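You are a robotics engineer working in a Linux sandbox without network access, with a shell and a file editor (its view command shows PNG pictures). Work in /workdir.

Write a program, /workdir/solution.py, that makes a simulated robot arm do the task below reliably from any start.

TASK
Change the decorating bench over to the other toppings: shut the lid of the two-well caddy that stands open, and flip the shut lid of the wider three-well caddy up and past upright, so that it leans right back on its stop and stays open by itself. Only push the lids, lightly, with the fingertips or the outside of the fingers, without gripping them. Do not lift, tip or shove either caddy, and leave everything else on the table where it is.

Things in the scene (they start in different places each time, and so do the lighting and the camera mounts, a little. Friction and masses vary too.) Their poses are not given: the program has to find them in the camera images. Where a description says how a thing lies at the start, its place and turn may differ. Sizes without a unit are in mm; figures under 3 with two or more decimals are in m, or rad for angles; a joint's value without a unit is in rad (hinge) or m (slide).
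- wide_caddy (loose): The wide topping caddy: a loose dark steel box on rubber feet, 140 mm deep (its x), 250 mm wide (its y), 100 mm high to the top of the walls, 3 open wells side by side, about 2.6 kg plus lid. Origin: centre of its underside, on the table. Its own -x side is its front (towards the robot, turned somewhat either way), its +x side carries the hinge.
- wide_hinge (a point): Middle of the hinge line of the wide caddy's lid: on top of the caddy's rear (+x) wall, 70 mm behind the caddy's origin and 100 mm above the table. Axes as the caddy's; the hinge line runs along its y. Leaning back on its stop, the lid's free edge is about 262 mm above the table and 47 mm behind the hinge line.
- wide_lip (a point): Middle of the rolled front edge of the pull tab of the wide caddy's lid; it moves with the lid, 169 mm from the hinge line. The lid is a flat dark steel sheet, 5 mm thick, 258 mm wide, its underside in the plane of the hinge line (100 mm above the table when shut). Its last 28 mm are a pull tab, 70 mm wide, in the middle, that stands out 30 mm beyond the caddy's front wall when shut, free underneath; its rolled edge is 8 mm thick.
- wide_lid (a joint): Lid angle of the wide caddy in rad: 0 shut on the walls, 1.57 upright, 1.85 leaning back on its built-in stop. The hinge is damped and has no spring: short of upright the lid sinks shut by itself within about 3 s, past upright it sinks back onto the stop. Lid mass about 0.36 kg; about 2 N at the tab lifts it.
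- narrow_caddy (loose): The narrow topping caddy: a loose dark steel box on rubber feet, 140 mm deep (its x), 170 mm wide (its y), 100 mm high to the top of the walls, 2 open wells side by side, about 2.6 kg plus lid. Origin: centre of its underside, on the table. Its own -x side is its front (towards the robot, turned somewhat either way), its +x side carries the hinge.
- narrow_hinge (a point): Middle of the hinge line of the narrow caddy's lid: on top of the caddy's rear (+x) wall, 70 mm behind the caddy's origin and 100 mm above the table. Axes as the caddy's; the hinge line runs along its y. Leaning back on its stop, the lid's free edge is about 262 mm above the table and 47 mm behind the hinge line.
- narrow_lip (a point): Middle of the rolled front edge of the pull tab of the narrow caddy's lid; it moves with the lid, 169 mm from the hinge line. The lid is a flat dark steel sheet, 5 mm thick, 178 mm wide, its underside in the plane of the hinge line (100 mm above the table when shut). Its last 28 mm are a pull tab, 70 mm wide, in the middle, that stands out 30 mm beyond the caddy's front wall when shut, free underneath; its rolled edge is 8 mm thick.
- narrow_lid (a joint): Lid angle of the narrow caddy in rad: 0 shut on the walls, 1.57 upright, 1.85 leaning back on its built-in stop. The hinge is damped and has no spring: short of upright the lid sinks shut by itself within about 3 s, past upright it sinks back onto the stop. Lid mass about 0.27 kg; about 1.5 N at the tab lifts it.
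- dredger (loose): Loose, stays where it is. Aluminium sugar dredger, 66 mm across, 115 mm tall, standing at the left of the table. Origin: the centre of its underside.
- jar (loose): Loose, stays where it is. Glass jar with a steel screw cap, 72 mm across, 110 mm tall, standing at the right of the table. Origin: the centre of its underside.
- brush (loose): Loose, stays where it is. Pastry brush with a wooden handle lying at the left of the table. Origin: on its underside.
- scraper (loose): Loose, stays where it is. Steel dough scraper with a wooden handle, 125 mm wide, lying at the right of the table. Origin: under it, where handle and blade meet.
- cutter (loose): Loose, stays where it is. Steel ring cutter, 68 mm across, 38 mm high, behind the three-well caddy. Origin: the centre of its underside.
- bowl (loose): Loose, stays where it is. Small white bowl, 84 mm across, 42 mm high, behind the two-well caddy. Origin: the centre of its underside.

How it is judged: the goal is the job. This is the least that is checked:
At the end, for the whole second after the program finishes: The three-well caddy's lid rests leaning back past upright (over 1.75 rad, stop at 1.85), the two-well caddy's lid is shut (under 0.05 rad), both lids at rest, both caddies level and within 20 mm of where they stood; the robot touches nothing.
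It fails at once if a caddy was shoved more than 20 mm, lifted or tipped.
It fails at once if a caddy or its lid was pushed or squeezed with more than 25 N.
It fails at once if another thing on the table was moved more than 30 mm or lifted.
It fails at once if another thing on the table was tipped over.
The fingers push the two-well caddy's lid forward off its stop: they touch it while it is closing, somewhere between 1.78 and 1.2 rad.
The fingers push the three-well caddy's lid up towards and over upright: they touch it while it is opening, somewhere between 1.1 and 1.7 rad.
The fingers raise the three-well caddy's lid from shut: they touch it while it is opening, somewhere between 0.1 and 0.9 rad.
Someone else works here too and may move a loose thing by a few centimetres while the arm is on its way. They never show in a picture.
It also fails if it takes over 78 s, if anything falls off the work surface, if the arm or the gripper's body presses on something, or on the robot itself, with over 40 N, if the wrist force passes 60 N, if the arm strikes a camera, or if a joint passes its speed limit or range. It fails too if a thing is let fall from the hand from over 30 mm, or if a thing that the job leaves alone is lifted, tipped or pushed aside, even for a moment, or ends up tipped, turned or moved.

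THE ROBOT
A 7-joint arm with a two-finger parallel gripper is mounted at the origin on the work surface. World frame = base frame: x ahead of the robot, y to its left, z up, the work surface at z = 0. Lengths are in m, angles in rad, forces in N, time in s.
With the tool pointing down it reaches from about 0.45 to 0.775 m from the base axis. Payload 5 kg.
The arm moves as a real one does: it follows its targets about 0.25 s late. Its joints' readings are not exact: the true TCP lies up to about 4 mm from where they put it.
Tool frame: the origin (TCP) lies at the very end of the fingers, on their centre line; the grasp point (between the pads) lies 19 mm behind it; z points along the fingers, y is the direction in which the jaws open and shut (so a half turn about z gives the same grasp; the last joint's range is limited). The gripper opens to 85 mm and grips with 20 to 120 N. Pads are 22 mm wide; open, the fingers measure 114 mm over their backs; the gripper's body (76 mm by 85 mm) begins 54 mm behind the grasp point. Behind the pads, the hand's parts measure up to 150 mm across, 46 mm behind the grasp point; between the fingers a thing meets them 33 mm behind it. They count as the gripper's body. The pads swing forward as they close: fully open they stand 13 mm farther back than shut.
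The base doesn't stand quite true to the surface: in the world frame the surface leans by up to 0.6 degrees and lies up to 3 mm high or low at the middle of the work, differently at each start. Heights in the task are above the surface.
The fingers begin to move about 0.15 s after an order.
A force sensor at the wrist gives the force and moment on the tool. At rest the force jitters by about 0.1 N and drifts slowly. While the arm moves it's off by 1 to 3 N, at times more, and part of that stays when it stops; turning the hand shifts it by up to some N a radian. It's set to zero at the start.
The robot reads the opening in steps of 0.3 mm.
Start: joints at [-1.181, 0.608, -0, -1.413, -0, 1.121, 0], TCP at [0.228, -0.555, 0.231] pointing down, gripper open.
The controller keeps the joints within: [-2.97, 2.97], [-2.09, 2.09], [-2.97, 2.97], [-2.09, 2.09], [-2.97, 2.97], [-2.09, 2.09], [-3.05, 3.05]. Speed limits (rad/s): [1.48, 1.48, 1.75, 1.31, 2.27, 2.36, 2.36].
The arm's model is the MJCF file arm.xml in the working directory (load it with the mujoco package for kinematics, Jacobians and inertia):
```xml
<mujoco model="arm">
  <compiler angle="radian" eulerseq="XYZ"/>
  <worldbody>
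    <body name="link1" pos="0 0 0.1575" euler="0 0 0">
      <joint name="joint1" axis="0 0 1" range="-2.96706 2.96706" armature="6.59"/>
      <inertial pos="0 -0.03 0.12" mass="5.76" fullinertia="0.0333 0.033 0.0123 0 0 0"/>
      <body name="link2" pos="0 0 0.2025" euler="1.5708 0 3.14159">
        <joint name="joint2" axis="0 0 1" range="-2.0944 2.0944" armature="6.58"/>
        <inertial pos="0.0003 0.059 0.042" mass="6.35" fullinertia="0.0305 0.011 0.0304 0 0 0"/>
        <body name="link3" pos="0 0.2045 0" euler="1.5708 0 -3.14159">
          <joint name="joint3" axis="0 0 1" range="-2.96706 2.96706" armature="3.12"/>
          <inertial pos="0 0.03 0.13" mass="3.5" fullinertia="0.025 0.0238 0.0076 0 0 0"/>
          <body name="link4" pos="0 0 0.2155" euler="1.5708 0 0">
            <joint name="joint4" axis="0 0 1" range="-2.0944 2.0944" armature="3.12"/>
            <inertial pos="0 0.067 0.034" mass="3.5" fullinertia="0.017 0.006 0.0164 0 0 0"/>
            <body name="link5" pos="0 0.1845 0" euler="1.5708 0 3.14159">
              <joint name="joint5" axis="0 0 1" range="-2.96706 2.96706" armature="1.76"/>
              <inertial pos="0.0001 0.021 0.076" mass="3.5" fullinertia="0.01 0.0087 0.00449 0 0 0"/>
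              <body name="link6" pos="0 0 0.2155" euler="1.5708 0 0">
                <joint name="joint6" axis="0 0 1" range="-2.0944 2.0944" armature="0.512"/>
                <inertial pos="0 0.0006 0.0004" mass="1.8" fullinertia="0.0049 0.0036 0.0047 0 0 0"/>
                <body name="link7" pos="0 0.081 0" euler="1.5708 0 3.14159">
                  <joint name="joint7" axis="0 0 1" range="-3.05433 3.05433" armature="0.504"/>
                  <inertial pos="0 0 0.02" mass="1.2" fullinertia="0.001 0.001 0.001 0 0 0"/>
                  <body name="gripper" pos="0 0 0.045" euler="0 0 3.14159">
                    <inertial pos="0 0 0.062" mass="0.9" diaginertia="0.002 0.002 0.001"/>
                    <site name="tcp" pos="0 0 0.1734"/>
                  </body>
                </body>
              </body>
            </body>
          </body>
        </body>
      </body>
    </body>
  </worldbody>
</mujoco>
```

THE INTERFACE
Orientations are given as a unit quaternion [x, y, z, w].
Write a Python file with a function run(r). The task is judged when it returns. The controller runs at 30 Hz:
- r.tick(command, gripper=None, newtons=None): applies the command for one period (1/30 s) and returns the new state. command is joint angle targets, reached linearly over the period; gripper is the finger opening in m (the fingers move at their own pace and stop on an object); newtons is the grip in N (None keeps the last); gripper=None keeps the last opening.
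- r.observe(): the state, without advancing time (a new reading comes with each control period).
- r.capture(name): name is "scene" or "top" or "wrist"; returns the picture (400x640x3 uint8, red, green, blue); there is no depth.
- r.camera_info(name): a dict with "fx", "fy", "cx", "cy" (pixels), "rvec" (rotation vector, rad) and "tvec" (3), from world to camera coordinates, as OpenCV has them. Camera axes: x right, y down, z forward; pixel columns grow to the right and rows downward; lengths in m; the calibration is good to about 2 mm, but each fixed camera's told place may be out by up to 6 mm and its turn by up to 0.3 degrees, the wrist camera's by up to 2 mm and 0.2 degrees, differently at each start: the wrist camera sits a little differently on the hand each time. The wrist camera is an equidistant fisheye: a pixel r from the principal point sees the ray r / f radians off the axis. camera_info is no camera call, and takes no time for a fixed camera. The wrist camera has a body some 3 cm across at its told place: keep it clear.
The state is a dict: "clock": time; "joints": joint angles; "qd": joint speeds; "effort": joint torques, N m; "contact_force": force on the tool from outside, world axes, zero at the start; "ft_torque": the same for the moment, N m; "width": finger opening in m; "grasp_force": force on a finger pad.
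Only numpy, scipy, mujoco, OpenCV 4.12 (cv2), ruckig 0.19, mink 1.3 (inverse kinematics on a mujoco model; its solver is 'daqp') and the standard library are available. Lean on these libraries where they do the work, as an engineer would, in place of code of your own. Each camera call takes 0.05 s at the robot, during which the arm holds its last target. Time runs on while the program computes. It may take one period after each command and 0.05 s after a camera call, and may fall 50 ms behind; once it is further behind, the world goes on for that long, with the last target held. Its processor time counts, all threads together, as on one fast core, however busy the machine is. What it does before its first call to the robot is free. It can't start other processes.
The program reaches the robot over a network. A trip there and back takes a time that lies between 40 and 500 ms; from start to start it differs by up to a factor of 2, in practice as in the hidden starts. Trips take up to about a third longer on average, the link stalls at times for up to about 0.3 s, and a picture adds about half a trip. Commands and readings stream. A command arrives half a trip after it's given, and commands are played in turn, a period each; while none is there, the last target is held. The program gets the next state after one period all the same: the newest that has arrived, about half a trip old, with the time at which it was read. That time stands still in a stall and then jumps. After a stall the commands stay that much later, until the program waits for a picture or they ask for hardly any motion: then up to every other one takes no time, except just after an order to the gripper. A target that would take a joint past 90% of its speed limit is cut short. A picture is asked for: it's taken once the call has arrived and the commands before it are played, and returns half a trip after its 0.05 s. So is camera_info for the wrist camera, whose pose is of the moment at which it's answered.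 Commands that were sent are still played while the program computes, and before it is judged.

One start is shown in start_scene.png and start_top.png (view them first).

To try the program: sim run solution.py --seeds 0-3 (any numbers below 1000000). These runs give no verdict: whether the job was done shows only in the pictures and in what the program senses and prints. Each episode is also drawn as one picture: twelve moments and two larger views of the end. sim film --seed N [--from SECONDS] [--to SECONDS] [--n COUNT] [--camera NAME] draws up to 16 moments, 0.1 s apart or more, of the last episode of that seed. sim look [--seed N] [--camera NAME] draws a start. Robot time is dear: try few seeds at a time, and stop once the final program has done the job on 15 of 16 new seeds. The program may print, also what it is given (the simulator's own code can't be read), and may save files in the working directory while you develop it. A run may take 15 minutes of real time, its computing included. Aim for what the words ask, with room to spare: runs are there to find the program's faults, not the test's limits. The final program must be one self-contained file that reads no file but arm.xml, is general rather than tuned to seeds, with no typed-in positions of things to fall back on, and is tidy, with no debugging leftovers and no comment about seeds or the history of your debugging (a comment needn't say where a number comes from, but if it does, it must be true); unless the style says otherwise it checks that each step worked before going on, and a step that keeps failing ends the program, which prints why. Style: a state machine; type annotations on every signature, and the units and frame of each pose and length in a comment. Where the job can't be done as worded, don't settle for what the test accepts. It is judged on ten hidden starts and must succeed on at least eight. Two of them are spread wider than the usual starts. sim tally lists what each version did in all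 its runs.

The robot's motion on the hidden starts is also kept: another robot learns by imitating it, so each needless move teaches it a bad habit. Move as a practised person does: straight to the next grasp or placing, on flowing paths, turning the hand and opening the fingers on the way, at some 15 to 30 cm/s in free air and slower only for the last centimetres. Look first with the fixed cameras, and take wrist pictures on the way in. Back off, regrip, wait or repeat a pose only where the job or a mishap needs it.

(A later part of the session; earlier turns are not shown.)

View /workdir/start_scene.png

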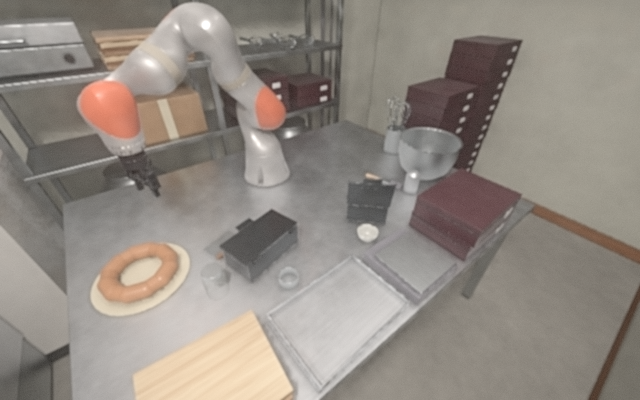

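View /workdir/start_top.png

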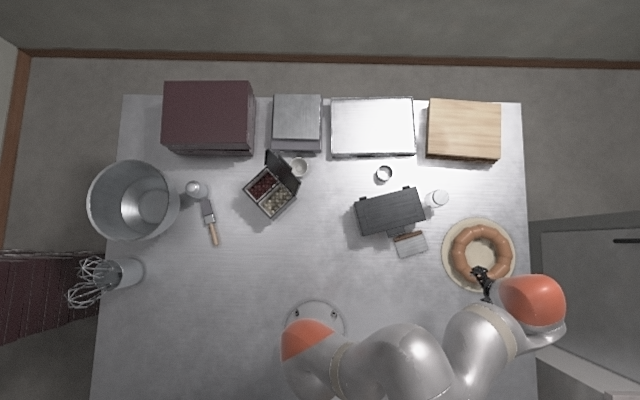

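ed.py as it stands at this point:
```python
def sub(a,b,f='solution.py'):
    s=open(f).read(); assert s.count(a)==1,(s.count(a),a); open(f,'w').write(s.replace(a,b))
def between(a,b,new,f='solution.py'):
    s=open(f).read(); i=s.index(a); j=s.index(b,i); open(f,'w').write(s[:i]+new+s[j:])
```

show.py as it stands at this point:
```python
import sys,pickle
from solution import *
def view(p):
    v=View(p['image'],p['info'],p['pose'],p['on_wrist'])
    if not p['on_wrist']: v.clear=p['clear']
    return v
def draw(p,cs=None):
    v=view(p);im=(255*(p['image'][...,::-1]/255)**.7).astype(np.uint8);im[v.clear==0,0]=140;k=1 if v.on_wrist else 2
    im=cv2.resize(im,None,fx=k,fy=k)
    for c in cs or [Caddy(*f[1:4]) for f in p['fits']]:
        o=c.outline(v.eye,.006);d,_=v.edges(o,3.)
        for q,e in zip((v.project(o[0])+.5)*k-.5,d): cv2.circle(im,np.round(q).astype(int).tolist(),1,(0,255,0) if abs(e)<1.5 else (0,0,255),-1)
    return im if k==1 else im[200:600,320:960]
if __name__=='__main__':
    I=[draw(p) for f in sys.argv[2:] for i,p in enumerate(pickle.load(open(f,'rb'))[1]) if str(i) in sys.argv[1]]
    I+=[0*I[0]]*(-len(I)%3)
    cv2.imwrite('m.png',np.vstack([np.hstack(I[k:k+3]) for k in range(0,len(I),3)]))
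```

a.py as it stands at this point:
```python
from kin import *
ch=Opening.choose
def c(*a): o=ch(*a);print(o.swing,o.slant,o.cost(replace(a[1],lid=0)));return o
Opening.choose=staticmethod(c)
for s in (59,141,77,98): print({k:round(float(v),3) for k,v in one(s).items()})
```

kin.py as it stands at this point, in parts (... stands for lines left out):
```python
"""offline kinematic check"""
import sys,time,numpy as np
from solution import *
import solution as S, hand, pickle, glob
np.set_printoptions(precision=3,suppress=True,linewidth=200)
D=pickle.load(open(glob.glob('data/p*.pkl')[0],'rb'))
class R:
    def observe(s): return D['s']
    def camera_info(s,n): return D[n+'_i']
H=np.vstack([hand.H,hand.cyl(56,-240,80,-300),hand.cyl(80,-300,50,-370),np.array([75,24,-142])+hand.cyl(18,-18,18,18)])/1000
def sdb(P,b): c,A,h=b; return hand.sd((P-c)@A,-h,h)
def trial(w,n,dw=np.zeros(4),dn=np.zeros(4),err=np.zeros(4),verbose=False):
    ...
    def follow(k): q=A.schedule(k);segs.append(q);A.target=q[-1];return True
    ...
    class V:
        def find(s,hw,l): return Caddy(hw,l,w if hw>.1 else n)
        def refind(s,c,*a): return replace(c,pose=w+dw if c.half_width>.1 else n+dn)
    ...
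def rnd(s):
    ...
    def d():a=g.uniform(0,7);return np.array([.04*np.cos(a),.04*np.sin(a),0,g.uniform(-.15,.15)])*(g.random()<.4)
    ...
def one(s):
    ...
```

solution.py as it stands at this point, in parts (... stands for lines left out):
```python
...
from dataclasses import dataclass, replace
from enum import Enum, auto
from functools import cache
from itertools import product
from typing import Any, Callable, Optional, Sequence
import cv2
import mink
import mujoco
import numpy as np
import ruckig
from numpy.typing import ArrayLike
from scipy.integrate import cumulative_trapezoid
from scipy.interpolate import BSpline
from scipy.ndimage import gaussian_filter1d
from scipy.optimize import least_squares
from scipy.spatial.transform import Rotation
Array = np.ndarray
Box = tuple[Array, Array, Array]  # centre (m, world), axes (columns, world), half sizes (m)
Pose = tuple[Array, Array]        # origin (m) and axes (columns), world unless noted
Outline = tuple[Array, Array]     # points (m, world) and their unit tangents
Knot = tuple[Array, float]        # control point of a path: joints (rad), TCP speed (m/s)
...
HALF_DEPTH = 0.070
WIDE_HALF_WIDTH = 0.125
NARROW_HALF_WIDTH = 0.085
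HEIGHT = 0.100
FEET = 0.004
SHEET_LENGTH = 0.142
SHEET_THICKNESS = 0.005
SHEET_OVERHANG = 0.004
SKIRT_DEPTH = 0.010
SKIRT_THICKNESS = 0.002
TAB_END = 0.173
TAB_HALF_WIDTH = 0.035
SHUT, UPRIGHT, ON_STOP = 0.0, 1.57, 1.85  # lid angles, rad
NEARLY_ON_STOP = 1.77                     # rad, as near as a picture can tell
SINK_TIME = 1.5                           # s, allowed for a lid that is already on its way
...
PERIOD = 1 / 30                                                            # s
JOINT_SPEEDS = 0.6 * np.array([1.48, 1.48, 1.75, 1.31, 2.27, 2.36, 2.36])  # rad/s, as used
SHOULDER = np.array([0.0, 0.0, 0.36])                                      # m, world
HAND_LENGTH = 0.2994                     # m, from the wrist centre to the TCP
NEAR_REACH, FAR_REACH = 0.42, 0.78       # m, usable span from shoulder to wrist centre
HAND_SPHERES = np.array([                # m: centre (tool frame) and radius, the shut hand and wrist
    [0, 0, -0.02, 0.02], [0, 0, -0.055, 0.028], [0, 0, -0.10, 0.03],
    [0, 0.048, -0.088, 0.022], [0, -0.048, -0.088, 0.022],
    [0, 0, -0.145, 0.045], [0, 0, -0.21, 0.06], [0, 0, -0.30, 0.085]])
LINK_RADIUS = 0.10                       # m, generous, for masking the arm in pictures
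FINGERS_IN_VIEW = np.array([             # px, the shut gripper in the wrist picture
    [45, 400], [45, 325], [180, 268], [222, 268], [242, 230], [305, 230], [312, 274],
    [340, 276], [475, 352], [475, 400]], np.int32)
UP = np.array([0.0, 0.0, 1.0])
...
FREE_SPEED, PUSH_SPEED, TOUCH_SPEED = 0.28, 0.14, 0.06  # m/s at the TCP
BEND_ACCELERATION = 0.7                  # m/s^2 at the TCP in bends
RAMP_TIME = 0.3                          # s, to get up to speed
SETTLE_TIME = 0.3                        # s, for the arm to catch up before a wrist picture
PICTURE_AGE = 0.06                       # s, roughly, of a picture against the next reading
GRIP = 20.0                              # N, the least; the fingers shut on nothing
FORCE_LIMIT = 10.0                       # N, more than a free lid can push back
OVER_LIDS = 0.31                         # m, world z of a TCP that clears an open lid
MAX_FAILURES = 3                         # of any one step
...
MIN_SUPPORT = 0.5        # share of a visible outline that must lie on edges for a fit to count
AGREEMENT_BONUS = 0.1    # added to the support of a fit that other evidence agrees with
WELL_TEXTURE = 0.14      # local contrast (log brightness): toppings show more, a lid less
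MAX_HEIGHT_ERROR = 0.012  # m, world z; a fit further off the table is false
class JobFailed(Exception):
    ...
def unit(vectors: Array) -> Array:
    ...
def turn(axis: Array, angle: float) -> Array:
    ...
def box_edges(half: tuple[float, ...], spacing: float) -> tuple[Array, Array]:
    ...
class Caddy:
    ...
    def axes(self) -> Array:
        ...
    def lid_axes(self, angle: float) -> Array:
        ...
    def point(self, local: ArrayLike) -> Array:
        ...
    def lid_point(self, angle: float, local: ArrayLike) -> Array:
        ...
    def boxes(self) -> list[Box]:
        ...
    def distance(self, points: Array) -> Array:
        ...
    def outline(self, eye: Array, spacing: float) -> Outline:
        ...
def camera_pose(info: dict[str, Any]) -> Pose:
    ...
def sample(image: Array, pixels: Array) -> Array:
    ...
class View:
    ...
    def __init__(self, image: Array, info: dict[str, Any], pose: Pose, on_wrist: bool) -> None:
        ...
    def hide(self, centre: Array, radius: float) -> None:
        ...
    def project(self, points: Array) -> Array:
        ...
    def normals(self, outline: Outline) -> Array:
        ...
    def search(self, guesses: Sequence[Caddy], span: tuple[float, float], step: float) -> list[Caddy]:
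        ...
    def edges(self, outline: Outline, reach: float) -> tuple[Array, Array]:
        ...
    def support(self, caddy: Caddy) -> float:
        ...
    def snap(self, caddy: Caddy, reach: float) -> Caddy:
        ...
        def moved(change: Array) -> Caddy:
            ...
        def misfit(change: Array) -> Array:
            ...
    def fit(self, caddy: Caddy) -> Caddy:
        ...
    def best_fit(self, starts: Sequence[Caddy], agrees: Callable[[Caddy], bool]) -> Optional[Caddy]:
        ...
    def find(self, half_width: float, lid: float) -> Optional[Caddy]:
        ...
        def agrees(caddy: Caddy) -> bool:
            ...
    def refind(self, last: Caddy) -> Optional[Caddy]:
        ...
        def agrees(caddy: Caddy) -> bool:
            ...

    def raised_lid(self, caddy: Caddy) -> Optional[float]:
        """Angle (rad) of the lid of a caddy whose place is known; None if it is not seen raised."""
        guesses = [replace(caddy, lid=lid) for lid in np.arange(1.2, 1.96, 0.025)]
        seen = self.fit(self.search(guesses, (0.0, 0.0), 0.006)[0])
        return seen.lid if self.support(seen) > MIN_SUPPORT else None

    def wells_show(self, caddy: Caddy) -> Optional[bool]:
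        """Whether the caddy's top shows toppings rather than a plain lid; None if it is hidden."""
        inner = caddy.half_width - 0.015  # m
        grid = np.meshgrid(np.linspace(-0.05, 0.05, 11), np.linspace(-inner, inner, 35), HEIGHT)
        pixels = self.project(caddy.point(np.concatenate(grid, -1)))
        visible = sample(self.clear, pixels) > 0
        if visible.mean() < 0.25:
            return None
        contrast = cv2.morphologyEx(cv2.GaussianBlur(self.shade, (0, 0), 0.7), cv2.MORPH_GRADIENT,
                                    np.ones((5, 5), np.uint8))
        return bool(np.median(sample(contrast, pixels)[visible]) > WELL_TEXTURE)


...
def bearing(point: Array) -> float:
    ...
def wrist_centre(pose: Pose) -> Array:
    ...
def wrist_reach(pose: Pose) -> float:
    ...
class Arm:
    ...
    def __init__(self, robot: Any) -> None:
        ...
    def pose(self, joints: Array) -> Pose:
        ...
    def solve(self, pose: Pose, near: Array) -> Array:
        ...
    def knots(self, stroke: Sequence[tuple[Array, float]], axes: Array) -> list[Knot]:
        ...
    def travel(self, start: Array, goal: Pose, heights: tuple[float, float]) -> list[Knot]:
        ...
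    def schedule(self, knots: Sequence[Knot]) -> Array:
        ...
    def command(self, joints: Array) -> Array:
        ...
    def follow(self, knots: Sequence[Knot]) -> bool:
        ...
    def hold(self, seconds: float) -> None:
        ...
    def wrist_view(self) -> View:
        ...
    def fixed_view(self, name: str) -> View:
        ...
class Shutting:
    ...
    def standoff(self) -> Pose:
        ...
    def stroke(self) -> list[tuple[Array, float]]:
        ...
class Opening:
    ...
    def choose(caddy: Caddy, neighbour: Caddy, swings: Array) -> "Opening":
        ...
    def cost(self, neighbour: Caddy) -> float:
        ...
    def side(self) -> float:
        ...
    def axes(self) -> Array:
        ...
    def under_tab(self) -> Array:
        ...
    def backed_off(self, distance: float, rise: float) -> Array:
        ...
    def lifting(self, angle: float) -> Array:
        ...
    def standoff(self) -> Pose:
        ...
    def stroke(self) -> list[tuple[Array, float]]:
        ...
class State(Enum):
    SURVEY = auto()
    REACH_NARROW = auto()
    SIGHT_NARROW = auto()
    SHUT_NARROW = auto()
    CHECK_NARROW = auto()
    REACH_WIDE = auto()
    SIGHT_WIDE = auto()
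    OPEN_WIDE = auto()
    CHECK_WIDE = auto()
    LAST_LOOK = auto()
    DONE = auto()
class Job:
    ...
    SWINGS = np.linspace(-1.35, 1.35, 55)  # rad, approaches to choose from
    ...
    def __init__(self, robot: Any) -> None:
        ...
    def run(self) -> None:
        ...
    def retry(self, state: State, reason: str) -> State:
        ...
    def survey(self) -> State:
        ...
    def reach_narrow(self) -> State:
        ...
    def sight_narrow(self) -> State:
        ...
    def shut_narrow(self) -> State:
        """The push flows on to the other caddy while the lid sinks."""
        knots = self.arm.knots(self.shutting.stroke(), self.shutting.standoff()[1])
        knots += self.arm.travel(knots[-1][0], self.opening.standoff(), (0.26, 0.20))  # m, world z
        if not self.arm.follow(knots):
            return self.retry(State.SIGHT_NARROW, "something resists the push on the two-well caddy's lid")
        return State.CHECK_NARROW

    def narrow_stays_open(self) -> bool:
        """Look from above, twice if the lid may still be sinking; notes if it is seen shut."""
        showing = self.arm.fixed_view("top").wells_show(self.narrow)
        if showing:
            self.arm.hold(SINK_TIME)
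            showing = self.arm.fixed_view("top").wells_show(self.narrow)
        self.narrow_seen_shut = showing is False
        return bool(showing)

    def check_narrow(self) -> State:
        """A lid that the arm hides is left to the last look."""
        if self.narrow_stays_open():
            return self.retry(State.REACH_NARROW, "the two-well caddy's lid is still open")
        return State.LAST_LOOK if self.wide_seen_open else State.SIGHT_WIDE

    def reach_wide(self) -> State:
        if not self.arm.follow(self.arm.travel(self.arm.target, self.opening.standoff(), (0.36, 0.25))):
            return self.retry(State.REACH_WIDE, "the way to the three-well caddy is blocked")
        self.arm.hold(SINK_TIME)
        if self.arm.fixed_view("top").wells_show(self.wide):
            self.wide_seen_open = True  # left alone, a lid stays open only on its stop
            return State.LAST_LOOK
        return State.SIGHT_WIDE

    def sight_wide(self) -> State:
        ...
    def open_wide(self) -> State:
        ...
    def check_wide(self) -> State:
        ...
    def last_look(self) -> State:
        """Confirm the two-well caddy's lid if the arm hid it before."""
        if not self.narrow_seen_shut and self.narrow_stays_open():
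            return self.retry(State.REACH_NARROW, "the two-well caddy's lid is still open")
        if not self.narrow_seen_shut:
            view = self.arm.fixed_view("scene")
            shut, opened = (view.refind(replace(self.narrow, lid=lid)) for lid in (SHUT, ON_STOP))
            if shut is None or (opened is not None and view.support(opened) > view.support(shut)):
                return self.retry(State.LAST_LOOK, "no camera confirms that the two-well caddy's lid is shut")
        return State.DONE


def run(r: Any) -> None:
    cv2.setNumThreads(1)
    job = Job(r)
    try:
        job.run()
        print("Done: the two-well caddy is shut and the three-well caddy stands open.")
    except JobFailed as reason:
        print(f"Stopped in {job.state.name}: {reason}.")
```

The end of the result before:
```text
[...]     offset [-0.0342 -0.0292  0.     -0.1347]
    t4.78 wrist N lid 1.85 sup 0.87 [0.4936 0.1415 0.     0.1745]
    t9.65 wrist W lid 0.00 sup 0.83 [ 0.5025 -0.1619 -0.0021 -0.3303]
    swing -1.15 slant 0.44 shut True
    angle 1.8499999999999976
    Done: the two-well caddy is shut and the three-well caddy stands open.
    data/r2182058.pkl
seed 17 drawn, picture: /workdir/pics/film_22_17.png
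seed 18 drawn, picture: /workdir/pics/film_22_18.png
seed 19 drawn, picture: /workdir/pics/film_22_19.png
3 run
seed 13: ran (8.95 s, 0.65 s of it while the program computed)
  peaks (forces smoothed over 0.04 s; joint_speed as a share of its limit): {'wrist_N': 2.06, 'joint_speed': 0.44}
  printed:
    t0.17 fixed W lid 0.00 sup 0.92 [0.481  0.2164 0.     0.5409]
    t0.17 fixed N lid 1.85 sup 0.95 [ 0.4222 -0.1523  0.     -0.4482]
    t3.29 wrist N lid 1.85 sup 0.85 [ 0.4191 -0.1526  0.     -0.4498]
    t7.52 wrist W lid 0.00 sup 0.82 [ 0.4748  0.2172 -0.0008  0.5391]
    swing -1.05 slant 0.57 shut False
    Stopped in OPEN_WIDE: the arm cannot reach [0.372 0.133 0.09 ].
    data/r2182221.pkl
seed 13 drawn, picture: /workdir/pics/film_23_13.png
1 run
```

```bash
cd /workdir; python - <<'E'
from ed import *
sub('''    def wells_show(''','''    def outline_is_open(self, caddy: Caddy) -> Optional[bool]:
        """Whether an open lid's outline fits clearly better than a shut one's; None if in doubt."""
        shut, opened = (self.support(self.fit(replace(caddy, lid=lid))) for lid in (SHUT, ON_STOP))
        if max(shut, opened) < MIN_SUPPORT or abs(shut - opened) < 0.08:
            return None
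        return opened > shut

    def wells_show(''')
between("    def narrow_stays_open","    def reach_wide",'''    def narrow_is_open(self) -> Optional[bool]:
        """From above, or from the side if the arm hides it; None if neither camera can tell."""
        showing = self.arm.fixed_view("top").wells_show(self.narrow)
        return self.arm.fixed_view("scene").outline_is_open(self.narrow) if showing is None else showing

    def check_narrow(self) -> State:
        """A lid that neither camera can judge from here is left to the last look."""
        is_open = self.narrow_is_open()
        if is_open:
            self.arm.hold(SINK_TIME)
            is_open = self.narrow_is_open()
        if is_open:
            return self.retry(State.REACH_NARROW, "the two-well caddy's lid is still open")
        self.narrow_seen_shut = is_open is False
        return State.LAST_LOOK if self.wide_seen_open else State.SIGHT_WIDE

''')
between("        if not self.narrow_seen_shut and","\n\ndef run(r: Any)",'''        is_open = False if self.narrow_seen_shut else self.narrow_is_open()
        if is_open is None:
            return self.retry(State.LAST_LOOK, "no camera confirms that the two-well caddy's lid is shut")
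        if is_open:
            return self.retry(State.REACH_NARROW, "the two-well caddy's lid is still open")
        return State.DONE
''')
E
cat solution.py rec.txt > dev_miss.py; cat >> dev_miss.py <<'E'
_s,_o=Shutting.stroke,Opening.stroke; n=[0,0]
def s1(s): n[0]+=1; return [(p+UP*.05*(n[0]==1),v) for p,v in _s(s)]
def o1(s): n[1]+=1; return [(p+UP*.065*(n[1]==1),v) for p,v in _o(s)]
Shutting.stroke=s1;Opening.stroke=o1
NEAR_REACH=.43
E
sim run dev_miss.py --seeds 15-16
```

```bash
cd /workdir; cat > a.py <<'E'
from show import *
import glob
for f in ('data/r2166251.pkl','data/r2166276.pkl','data/r2182078.pkl'):
    P=pickle.load(open(f,'rb'))[1];N=Caddy(*P[1]['fits'][0][1:4]);N.pose[2]=0
    for p in P:
        if .7<p['pose'][0][2]<1: v=view(p);print(f,[round(v.support(v.fit(replace(N,lid=l))),2) for l in (0,1.85)])
for f in sorted(glob.glob('data/p*.pkl')):
    D=pickle.load(open(f,'rb'));t,v=[View(D[n],D[n+'_i'],camera_pose(D[n+'_i']),False) for n in('top','scene')];N=t.find(.085,1.85)
    print('open',[round(v.support(v.fit(replace(N,lid=l))),2) for l in (0,1.85)])
E
python a.py; python show.py 123456 data/r2182078.pkl
```

View /workdir/pics/film_22_18.png

```text
seed 15: ran (35.26 s, 0.85 s of it while the program computed)
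  peaks (forces smoothed over 0.04 s; joint_speed as a share of its limit): {'wrist_N': 2.58, 'joint_speed': 0.59}
  printed:
    t0.18 fixed W lid 0.00 sup 0.87 [ 0.5351  0.2313  0.     -0.3699]
    t0.18 fixed N lid 1.85 sup 0.87 [ 0.5234 -0.2265  0.     -0.1332]
    t3.74 wrist N lid 1.85 sup 0.87 [ 0.5288 -0.229   0.     -0.117 ]
    CHECK_NARROW: the two-well caddy's lid is still open; trying again
    t14.00 wrist N lid 1.85 sup 0.91 [ 0.529  -0.2306  0.     -0.1199]
    t19.24 wrist W lid 0.00 sup 0.86 [ 0.5374  0.2309 -0.0011 -0.3657]
    swing 0.10 slant 0.44 shut True
    angle None
    angle None
    CHECK_WIDE: the three-well caddy's lid is not on its stop; trying again
    t29.11 wrist W lid 0.00 sup 0.85 [ 0.5376  0.2303 -0.0009 -0.3684]
    swing 0.10 slant 0.44 shut True
    angle 1.8249999999999977
    Done: the two-well caddy is shut and the three-well caddy stands open.
    data/r2182722.pkl
seed 16: ran (37.1 s, 0.92 s of it while the program computed)
  peaks (forces smoothed over 0.04 s; joint_speed as a share of its limit): {'wrist_N': 2.45, 'joint_speed': 0.6}
  printed:
    t0.17 fixed W lid 0.00 sup 0.84 [ 0.518  -0.1926  0.      0.2155]
    t0.17 fixed N lid 1.85 sup 0.63 [0.4068 0.2861 0.     0.4312]
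    t5.58 wrist N lid 1.85 sup 0.88 [0.408  0.2885 0.     0.4427]
    CHECK_NARROW: the two-well caddy's lid is still open; trying again
    t15.93 wrist N lid 1.85 sup 0.90 [0.4086 0.2888 0.     0.4438]
    t21.22 wrist W lid 0.00 sup 0.93 [ 0.5198 -0.1866  0.0014  0.2199]
    swing -0.45 slant 0.44 shut True
    angle None
    angle None
    CHECK_WIDE: the three-well caddy's lid is not on its stop; trying again
    t30.98 wrist W lid 0.00 sup 0.90 [ 0.5199 -0.1855  0.0015  0.2208]
    swing -0.45 slant 0.44 shut True
    angle 1.8249999999999977
    Done: the two-well caddy is shut and the three-well caddy stands open.
    data/r2182717.pkl
seed 15 drawn, picture: /workdir/pics/film_25_15.png
seed 16 drawn, picture: /workdir/pics/film_25_16.png
2 run
```

```text
data/r2166251.pkl [0.86, 0.57]
data/r2166251.pkl [0.88, 0.6]
data/r2166276.pkl [0.69, 0.57]
data/r2166276.pkl [0.7, 0.55]
open [0.41, 0.7]
open [0.44, 0.67]
open [0.56, 0.81]
open [0.54, 0.63]
```

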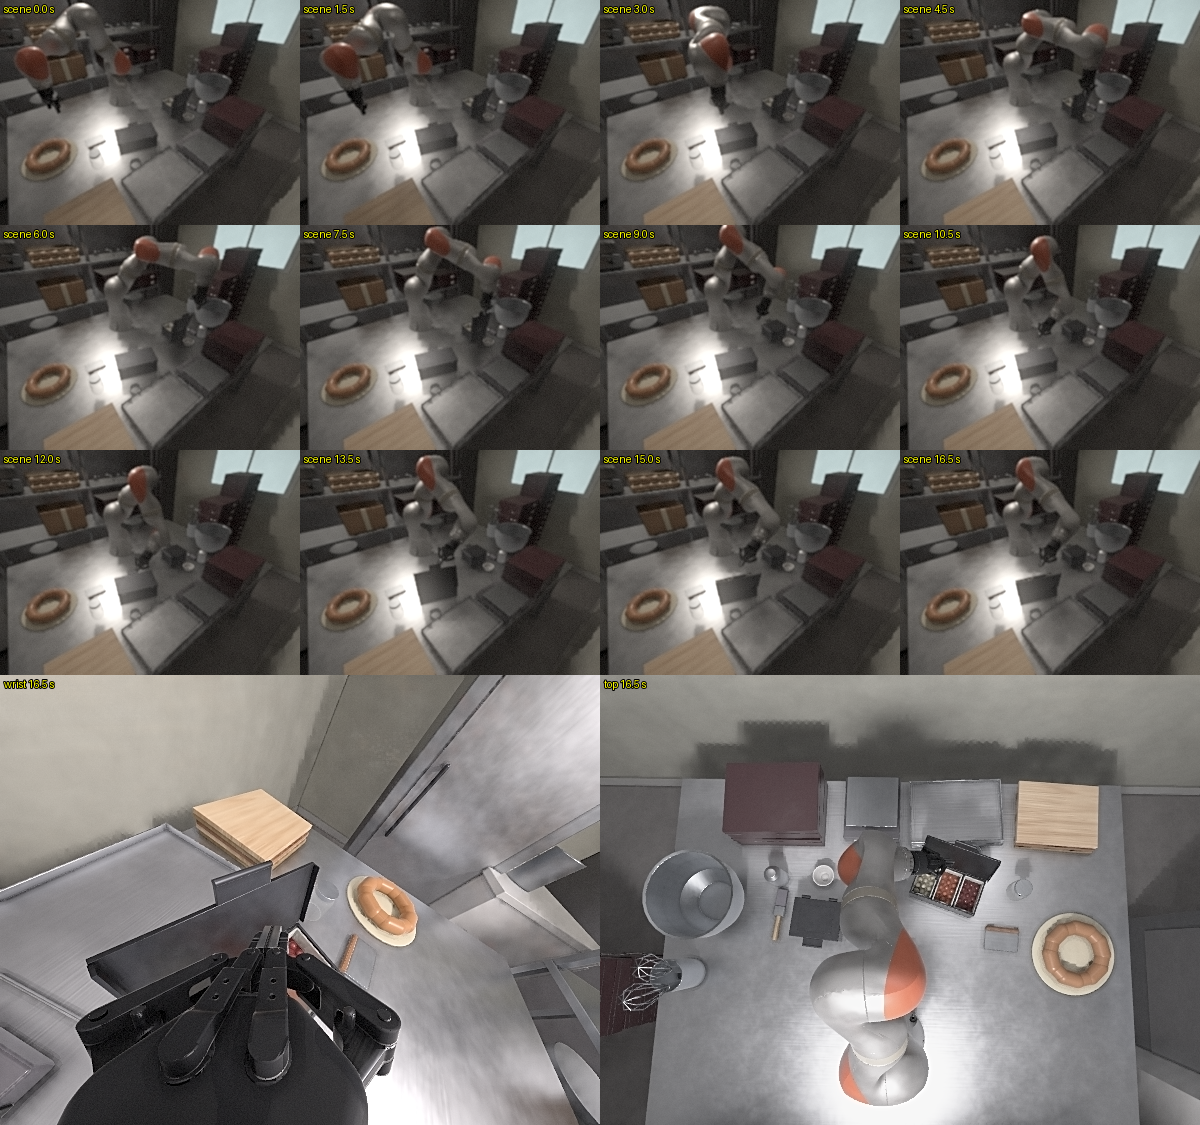

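```bash
cd /workdir; export OMP_NUM_THREADS=1 OPENBLAS_NUM_THREADS=1; for s in $(seq 40 87); do p=$(sim look --seed $s --camera top | cut -d' ' -f2); mv $p looks/top_$s.png; done; cat > a.py <<'E'
from show import *
import glob,kin
D=pickle.load(open('data/p359926.pkl','rb'))
def Pm(i): return np.array([[i['fx'],0,i['cx']],[0,i['fy'],i['cy']],[0,0,1]])@np.c_[cv2.Rodrigues(i['rvec'])[0],i['tvec']]
X=cv2.triangulatePoints(Pm(D['top_i']),Pm(D['scene_i']),np.array([152.,84]),np.array([522.,193]));print('box top corner',X[:3,0]/X[3])
Ds=[pickle.load(open(f,'rb')) for f in sorted(glob.glob('data/p*.pkl'))]
info=dict(Ds[0]['top_i']); 
for k in('rvec','tvec'): info[k]=np.mean([D['top_i'][k] for D in Ds],0)
o=[];I=[]
for s in range(40,88):
    im=cv2.imread(f'looks/top_{s}.png');v=View(im[...,::-1].copy(),info,camera_pose(info),False)
    w=v.find(.125,0);n=v.find(.085,1.85);k=kin.trial(w.pose,n.pose);o.append((v.support(w),v.support(n),v.wells_show(w),v.wells_show(n),k['swing'],k['neigh'],k['sheet']))
    for c in(w,n):
        for q in v.project(c.outline(v.eye,.006)[0]).round().astype(int): im[q[1],q[0]]=(0,255,0)
    I.append(im[130:280,170:470])
print(np.sort(np.array(o,float),0)[[0,1,2,24,-2,-1]].T.round(3));cv2.imwrite('m.png',np.vstack([np.hstack(I[k:k+6]) for k in range(0,48,6)]))
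E
python a.py; sed -n '1,/^class Arm/p' solution.py; awk 'length>110{print FILENAME": "FNR": "length}' solution.py
```

View /workdir/m.png

```text
box top corner [0.983 0.616 0.193]
[[ 0.69   0.723  0.723  0.851  0.931  0.953]
 [ 0.533  0.662  0.675  0.817  0.91   0.933]
 [ 0.     0.     0.     0.     0.     0.   ]
 [ 1.     1.     1.     1.     1.     1.   ]
 [-1.05  -1.    -1.     0.35   1.3    1.35 ]
 [ 0.04   0.041  0.052  0.286  0.442  0.493]
 [ 0.005  0.007  0.015  0.032  0.049  0.049]]
"""Shut the two-well caddy's lid, then flip the three-well caddy's lid open.

The caddies are found by fitting their outline to the top picture, and each is
measured again with the wrist camera just before it is touched. Both lids are
pushed at their tabs with the shut fingertips.

Units are m, rad, s and N unless a comment says px. Frames:
  world  the robot's base: x ahead, y left, z up
  caddy  centre of the underside: x towards the hinge, y along it, z up
  lid    middle of the hinge: x towards the lip, y along the hinge, z out of the lid's top
  tool   the TCP: z along the fingers, y along the jaws' travel, x towards the camera
"""
from dataclasses import dataclass, replace
from enum import Enum, auto
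from functools import cache
from itertools import product
from typing import Any, Callable, Optional, Sequence

import cv2
import mink
import mujoco
import numpy as np
import ruckig
from numpy.typing import ArrayLike
from scipy.integrate import cumulative_trapezoid
from scipy.interpolate import BSpline
from scipy.ndimage import gaussian_filter1d
from scipy.optimize import least_squares
from scipy.spatial.transform import Rotation

Array = np.ndarray
Box = tuple[Array, Array, Array]  # centre (m, world), axes (columns, world), half sizes (m)
Pose = tuple[Array, Array]        # origin (m) and axes (columns), world unless noted
Outline = tuple[Array, Array]     # points (m, world) and their unit tangents
Knot = tuple[Array, float]        # control point of a path: joints (rad), TCP speed (m/s)

# The caddies (m, caddy frame) and their lids (m, lid frame).
HALF_DEPTH = 0.070
WIDE_HALF_WIDTH = 0.125
NARROW_HALF_WIDTH = 0.085
HEIGHT = 0.100
FEET = 0.004
SHEET_LENGTH = 0.142
SHEET_THICKNESS = 0.005
SHEET_OVERHANG = 0.004
SKIRT_DEPTH = 0.010
SKIRT_THICKNESS = 0.002
TAB_END = 0.173
TAB_HALF_WIDTH = 0.035
SHUT, UPRIGHT, ON_STOP = 0.0, 1.57, 1.85  # lid angles, rad
NEARLY_ON_STOP = 1.77                     # rad, as near as a picture can tell
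SINK_TIME = 1.5                           # s, allowed for a lid that is already on its way

# The arm.
PERIOD = 1 / 30                                                            # s
JOINT_SPEEDS = 0.6 * np.array([1.48, 1.48, 1.75, 1.31, 2.27, 2.36, 2.36])  # rad/s, as used
SHOULDER = np.array([0.0, 0.0, 0.36])                                      # m, world
HAND_LENGTH = 0.2994                     # m, from the wrist centre to the TCP
NEAR_REACH, FAR_REACH = 0.42, 0.78       # m, usable span from shoulder to wrist centre
HAND_SPHERES = np.array([                # m: centre (tool frame) and radius, the shut hand and wrist
    [0, 0, -0.02, 0.02], [0, 0, -0.055, 0.028], [0, 0, -0.10, 0.03],
    [0, 0.048, -0.088, 0.022], [0, -0.048, -0.088, 0.022],
    [0, 0, -0.145, 0.045], [0, 0, -0.21, 0.06], [0, 0, -0.30, 0.085]])
LINK_RADIUS = 0.10                       # m, generous, for masking the arm in pictures
FINGERS_IN_VIEW = np.array([             # px, the shut gripper in the wrist picture
    [45, 400], [45, 325], [180, 268], [222, 268], [242, 230], [305, 230], [312, 274],
    [340, 276], [475, 352], [475, 400]], np.int32)
UP = np.array([0.0, 0.0, 1.0])

# The motion.
FREE_SPEED, PUSH_SPEED, TOUCH_SPEED = 0.28, 0.14, 0.06  # m/s at the TCP
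BEND_ACCELERATION = 0.7                  # m/s^2 at the TCP in bends
RAMP_TIME = 0.3                          # s, to get up to speed
SETTLE_TIME = 0.3                        # s, for the arm to catch up before a wrist picture
PICTURE_AGE = 0.06                       # s, roughly, of a picture against the next reading
GRIP = 20.0                              # N, the least; the fingers shut on nothing
FORCE_LIMIT = 10.0                       # N, more than a free lid can push back
OVER_LIDS = 0.31                         # m, world z of a TCP that clears an open lid
MAX_FAILURES = 3                         # of any one step

# The pictures.
MIN_SUPPORT = 0.5        # share of a visible outline that must lie on edges for a fit to count
AGREEMENT_BONUS = 0.1    # added to the support of a fit that other evidence agrees with
WELL_TEXTURE = 0.14      # local contrast (log brightness): toppings show more, a lid less
MAX_HEIGHT_ERROR = 0.012  # m, world z; a fit further off the table is false


class JobFailed(Exception):
    """The job cannot go on; the message says why."""


def unit(vectors: Array) -> Array:
    return vectors / (np.linalg.norm(vectors, axis=-1, keepdims=True) + 1e-12)


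def turn(axis: Array, angle: float) -> Array:
    """Rotation matrix of `angle` (rad) about the unit vector `axis`."""
    return Rotation.from_rotvec(axis * angle).as_matrix()


# ---------------------------------------------------------------- the caddy model

@cache
def box_edges(half: tuple[float, ...], spacing: float) -> tuple[Array, Array]:
    """Points every `spacing` along a box's twelve edges (m, the box's frame), and their tangents."""
    points, tangents = [], []
    for k in range(3):
        count = round(2 * half[k] / spacing)
        for i, a, b in product(range(count), (-1, 1), (-1, 1)):
            place = [a, b]
            place.insert(k, (2 * i + 1) / count - 1)
            points.append(place)
            tangents.append(k)
    return np.array(points) * half, np.eye(3)[tangents]


@dataclass(frozen=True)
class Caddy:
    half_width: float  # m, along the caddy's y
    lid: float         # rad
    pose: Array        # x, y, z (m) and yaw (rad), world

    def axes(self) -> Array:
        c, s = np.cos(self.pose[3]), np.sin(self.pose[3])
        return np.array([[c, -s, 0.0], [s, c, 0.0], [0.0, 0.0, 1.0]])

    def lid_axes(self, angle: float) -> Array:
        c, s = np.cos(angle), np.sin(angle)
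        return self.axes() @ np.array([[-c, 0.0, s], [0.0, 1.0, 0.0], [s, 0.0, c]])

    def point(self, local: ArrayLike) -> Array:
        """Caddy frame to world (m)."""
        return self.pose[:3] + np.asarray(local) @ self.axes().T

    def lid_point(self, angle: float, local: ArrayLike) -> Array:
        """Frame of the lid at `angle` (rad) to world (m)."""
        return self.point([HALF_DEPTH, 0, HEIGHT]) + np.asarray(local) @ self.lid_axes(angle).T

    def boxes(self) -> list[Box]:
        """The body, the lid's sheet, its tab and the skirts along its two sides."""
        edge = self.half_width + SHEET_OVERHANG
        corners = np.array([  # m, lid frame: lowest and highest corner of each part
            [[0, -edge, 0], [SHEET_LENGTH, edge, SHEET_THICKNESS]],
            [[SHEET_LENGTH, -TAB_HALF_WIDTH, 0], [TAB_END, TAB_HALF_WIDTH, SHEET_THICKNESS]],
            [[0, -edge, -SKIRT_DEPTH], [SHEET_LENGTH, SKIRT_THICKNESS - edge, 0]],
            [[0, edge - SKIRT_THICKNESS, -SKIRT_DEPTH], [SHEET_LENGTH, edge, 0]]])
        centres, axes = self.lid_point(self.lid, corners.mean(1)), self.lid_axes(self.lid)
        body = (self.point([0, 0, (HEIGHT + FEET) / 2]), self.axes(),
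                np.array([HALF_DEPTH, self.half_width, (HEIGHT - FEET) / 2]))
        return [body] + [(centre, axes, half) for centre, half in zip(centres, np.ptp(corners, axis=1) / 2)]

    def distance(self, points: Array) -> Array:
        """Distance (m) of each point (m, world) from the caddy."""
        return np.min([np.linalg.norm(np.maximum(abs((points - centre) @ axes) - half, 0), axis=-1)
                       for centre, axes, half in self.boxes()], axis=0)

    def outline(self, eye: Array, spacing: float) -> Outline:
        """The silhouette seen from `eye` (m, world), a point every `spacing` (m).

        The tangents all run the same way round it, which tells inside from outside.
        """
        boxes = self.boxes()
        wires = [box_edges(tuple(half), spacing) for _, _, half in boxes]
        points = np.vstack([centre + wire[0] @ axes.T for (centre, axes, _), wire in zip(boxes, wires)])
        tangents = np.vstack([wire[1] @ axes.T for (_, axes, _), wire in zip(boxes, wires)])

        # An edge is on the silhouette if a ray just beside it hits the caddy on one side only.
        aside = 3e-4 * unit(np.cross(tangents, points - eye))
        rays = (np.vstack([points + aside, points - aside]) - eye).T
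        hits = np.zeros(2 * len(points), bool)
        for centre, axes, half in boxes:
            origin, direction = (eye - centre) @ axes, axes.T @ rays + 1e-12
            a, b = (-half - origin)[:, None] / direction, (half - origin)[:, None] / direction
            hits |= np.minimum(a, b).max(0) < np.maximum(a, b).min(0)
        left, right = hits.reshape(2, -1)
        tangents[left] *= -1
        keep = left != right
        return points[keep], tangents[keep]


# ---------------------------------------------------------------- seeing

def camera_pose(info: dict[str, Any]) -> Pose:
    axes = Rotation.from_rotvec(info["rvec"]).as_matrix().T
    return -axes @ info["tvec"], axes


def sample(image: Array, pixels: Array) -> Array:
    """Values of `image` at a two-dimensional array of places (px)."""
    return cv2.remap(image, pixels.astype(np.float32), None, cv2.INTER_LINEAR)


class View:
    """One calibrated picture, in which a caddy shows darker than what is behind it."""

    def __init__(self, image: Array, info: dict[str, Any], pose: Pose, on_wrist: bool) -> None:
        self.eye, self.axes = pose
        self.focal = np.array([info["fx"], info["fy"]])   # px
        self.centre = np.array([info["cx"], info["cy"]])  # px
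        self.on_wrist = on_wrist
        self.shade = np.log(cv2.cvtColor(image, cv2.COLOR_RGB2GRAY).astype(np.float32) + 20)
        self.clear = np.zeros(self.shade.shape, np.uint8)  # 1 where the robot hides nothing
        self.clear[3:-3, 3:-3] = 1
        if on_wrist:
            cv2.fillPoly(self.clear, [FINGERS_IN_VIEW], 0)

    def hide(self, centre: Array, radius: float) -> None:
        """Ignore what lies behind a sphere (m, world)."""
        size = radius * self.focal[0] / ((centre - self.eye) @ self.axes[:, 2])
        cv2.circle(self.clear, self.project(centre).astype(int).tolist(), int(abs(size)), 0, -1)

    def project(self, points: Array) -> Array:
        """World (m) to picture (px)."""
        local = (points - self.eye) @ self.axes
        if self.on_wrist:
            off_axis = np.hypot(local[..., 0], local[..., 1]) + 1e-9
            scale = np.arctan2(off_axis, local[..., 2]) / off_axis
        else:
            scale = 1 / local[..., 2]
        return local[..., :2] * scale[..., None] * self.focal + self.centre

    def normals(self, outline: Outline) -> Array:
        """Outward unit normals of an outline, in the picture."""
        points, tangents = outline
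        return unit(self.project(points + 1e-3 * tangents) - self.project(points))[:, ::-1] * [1, -1]

    def search(self, guesses: Sequence[Caddy], span: tuple[float, float], step: float) -> list[Caddy]:
        """Slide each guess to its best place within +-span (m, world x and y); best first."""
        blur = 0.5 * step * self.focal[0] / np.linalg.norm(guesses[0].pose[:3] - self.eye)  # px
        smooth = cv2.GaussianBlur(self.shade, (0, 0), blur)
        dx, dy = cv2.Sobel(smooth, -1, 1, 0), cv2.Sobel(smooth, -1, 0, 1)
        weight = self.clear / (cv2.magnitude(dx, dy) + np.float32(0.3 / blur))
        directions = cv2.merge([dx * weight, dy * weight])
        xs, ys = (np.arange(-s, s + step / 2, step) for s in span)
        shifts = np.stack(np.meshgrid(xs, ys, 0.0, 0.0), -1).reshape(-1, 4)
        found = []
        for guess in guesses:
            outline = guess.outline(self.eye, 0.02)
            seen = sample(directions, self.project(outline[0] + shifts[:, None, :3]))
            scores = np.einsum("ijk,jk->i", seen, self.normals(outline)) / len(outline[0])
            found.append((scores.max(), replace(guess, pose=guess.pose + shifts[scores.argmax()])))
        return [caddy for _, caddy in sorted(found, key=lambda item: -item[0])]

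    def edges(self, outline: Outline, reach: float) -> tuple[Array, Array]:
        """Look up to `reach` (px) across each outline point for a dark-to-light edge.

        Returns its outward offset (px, NaN if there is none) and whether the place is visible.
        """
        normals = self.normals(outline)[:, None]
        steps = np.arange(-reach - 1, reach + 1.01, 0.5)
        lines = self.project(outline[0])[:, None] + steps[:, None] * normals
        along = normals[..., ::-1] * [-1.5, 1.5]
        profiles = sum(sample(self.shade, lines + k * along) for k in (-1, 0, 1)) / 3
        rise, steps = profiles[:, 4:] - profiles[:, :-4], steps[2:-2]
        best = (rise * (1 - 0.4 * (steps / reach) ** 2))[:, 1:-1].argmax(1) + 1
        before, peak, after = (rise[np.arange(len(rise)), best + k] for k in (-1, 0, 1))
        offsets = steps[best] + 0.25 * (after - before) / np.maximum(2 * peak - before - after, 1e-6)
        visible = sample(self.clear, lines).all(1)
        offsets[~visible | (peak < np.maximum(0.05, np.maximum(before, after)))] = np.nan
        return offsets, visible

    def support(self, caddy: Caddy) -> float:
        """Share of the visible outline that lies on edges; low if most of it is hidden."""
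        offsets, visible = self.edges(caddy.outline(self.eye, 0.006), 3.0)
        tolerance = 1.5 if self.on_wrist else 1.0  # px
        return float((abs(offsets) < tolerance).sum() / max(visible.sum(), len(visible) / 2))

    def snap(self, caddy: Caddy, reach: float) -> Caddy:
        """Move the caddy so that its outline meets the edges within `reach` (px)."""
        outline = caddy.outline(self.eye, 0.006)
        offsets, _ = self.edges(outline, reach)
        found = ~np.isnan(offsets)
        points, normals = outline[0][found], self.normals(outline)[found]
        targets = self.project(points) + offsets[found, None] * normals
        local = (points - caddy.pose[:3]) @ caddy.axes()
        # Only the close, slanting view of a shut caddy tells its height well.
        scales = np.array([1.0, 1.0, self.on_wrist and caddy.lid == SHUT, 10.0])

        def moved(change: Array) -> Caddy:
            return replace(caddy, pose=caddy.pose + change * scales)

        def misfit(change: Array) -> Array:
            gaps = ((self.project(moved(change).point(local)) - targets) * normals).sum(1)
            return np.append(gaps, 50 * change)

        return moved(least_squares(misfit, np.zeros(4), loss="cauchy", f_scale=reach / 4, max_nfev=6).x)

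    def fit(self, caddy: Caddy) -> Caddy:
        """Refine a rough placing."""
        for reach in (10.0, 6.0, 3.0, 3.0) if self.on_wrist else (4.0, 2.5, 2.0):  # px
            caddy = self.snap(caddy, reach)
        return caddy

    def best_fit(self, starts: Sequence[Caddy], agrees: Callable[[Caddy], bool]) -> Optional[Caddy]:
        """The best supported of the refined `starts`; None if none is credible."""
        best, best_score = None, MIN_SUPPORT
        for caddy in map(self.fit, starts):
            score = self.support(caddy) + AGREEMENT_BONUS * agrees(caddy)
            if score > best_score and abs(caddy.pose[2]) < MAX_HEIGHT_ERROR:
                best, best_score = caddy, score
        return best

    def find(self, half_width: float, lid: float) -> Optional[Caddy]:
        """Search the arm's whole work area, x 0.33..0.69 and y -0.45..0.45 (m, world)."""
        def agrees(caddy: Caddy) -> bool:
            return self.wells_show(caddy) == (lid != SHUT)

        guesses = [Caddy(half_width, lid, np.array([0.51, y, 0.0, yaw]))
                   for y in np.linspace(-0.36, 0.36, 5) for yaw in np.linspace(-1.26, 1.26, 19)]
        return self.best_fit(self.search(guesses, (0.18, 0.09), 0.012)[:4], agrees)

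    def refind(self, last: Caddy) -> Optional[Caddy]:
        """Search round where the caddy was last seen: someone may have moved it since."""
        def agrees(caddy: Caddy) -> bool:
            return bool(np.linalg.norm((caddy.pose - last.pose)[:2]) < 0.02)

        guesses = [replace(last, pose=last.pose + [0, 0, 0, yaw]) for yaw in np.linspace(-0.32, 0.32, 9)]
        return self.best_fit(self.search(guesses, (0.072, 0.072), 0.008)[:3] + [last], agrees)

    def raised_lid(self, caddy: Caddy) -> Optional[float]:
        """Angle (rad) of the lid of a caddy whose place is known; None if it is not seen raised."""
        guesses = [replace(caddy, lid=lid) for lid in np.arange(1.2, 1.96, 0.025)]
        seen = self.fit(self.search(guesses, (0.0, 0.0), 0.006)[0])
        return seen.lid if self.support(seen) > MIN_SUPPORT else None

    def outline_is_open(self, caddy: Caddy) -> Optional[bool]:
        """Whether an open lid's outline fits clearly better than a shut one's; None if in doubt."""
        shut, opened = (self.support(self.fit(replace(caddy, lid=lid))) for lid in (SHUT, ON_STOP))
        if max(shut, opened) < MIN_SUPPORT or abs(shut - opened) < 0.08:
            return None
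        return opened > shut

    def wells_show(self, caddy: Caddy) -> Optional[bool]:
        """Whether the caddy's top shows toppings rather than a plain lid; None if it is hidden."""
        inner = caddy.half_width - 0.015  # m
        grid = np.meshgrid(np.linspace(-0.05, 0.05, 11), np.linspace(-inner, inner, 35), HEIGHT)
        pixels = self.project(caddy.point(np.concatenate(grid, -1)))
        visible = sample(self.clear, pixels) > 0
        if visible.mean() < 0.25:
            return None
        contrast = cv2.morphologyEx(cv2.GaussianBlur(self.shade, (0, 0), 0.7), cv2.MORPH_GRADIENT,
                                    np.ones((5, 5), np.uint8))
        return bool(np.median(sample(contrast, pixels)[visible]) > WELL_TEXTURE)


# ---------------------------------------------------------------- moving

def bearing(point: Array) -> float:
    """Direction (rad) of a point (m, world) from the robot's base."""
    return float(np.arctan2(point[1], point[0]))


def wrist_centre(pose: Pose) -> Array:
    """Where the wrist is (m, world) for a tool pose."""
    return pose[0] - HAND_LENGTH * pose[1][:, 2]


def wrist_reach(pose: Pose) -> float:
    """Distance (m) from the shoulder to the wrist for a tool pose."""
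    return float(np.linalg.norm(wrist_centre(pose) - SHOULDER))


class Arm:
solution.py: 569: 115
```

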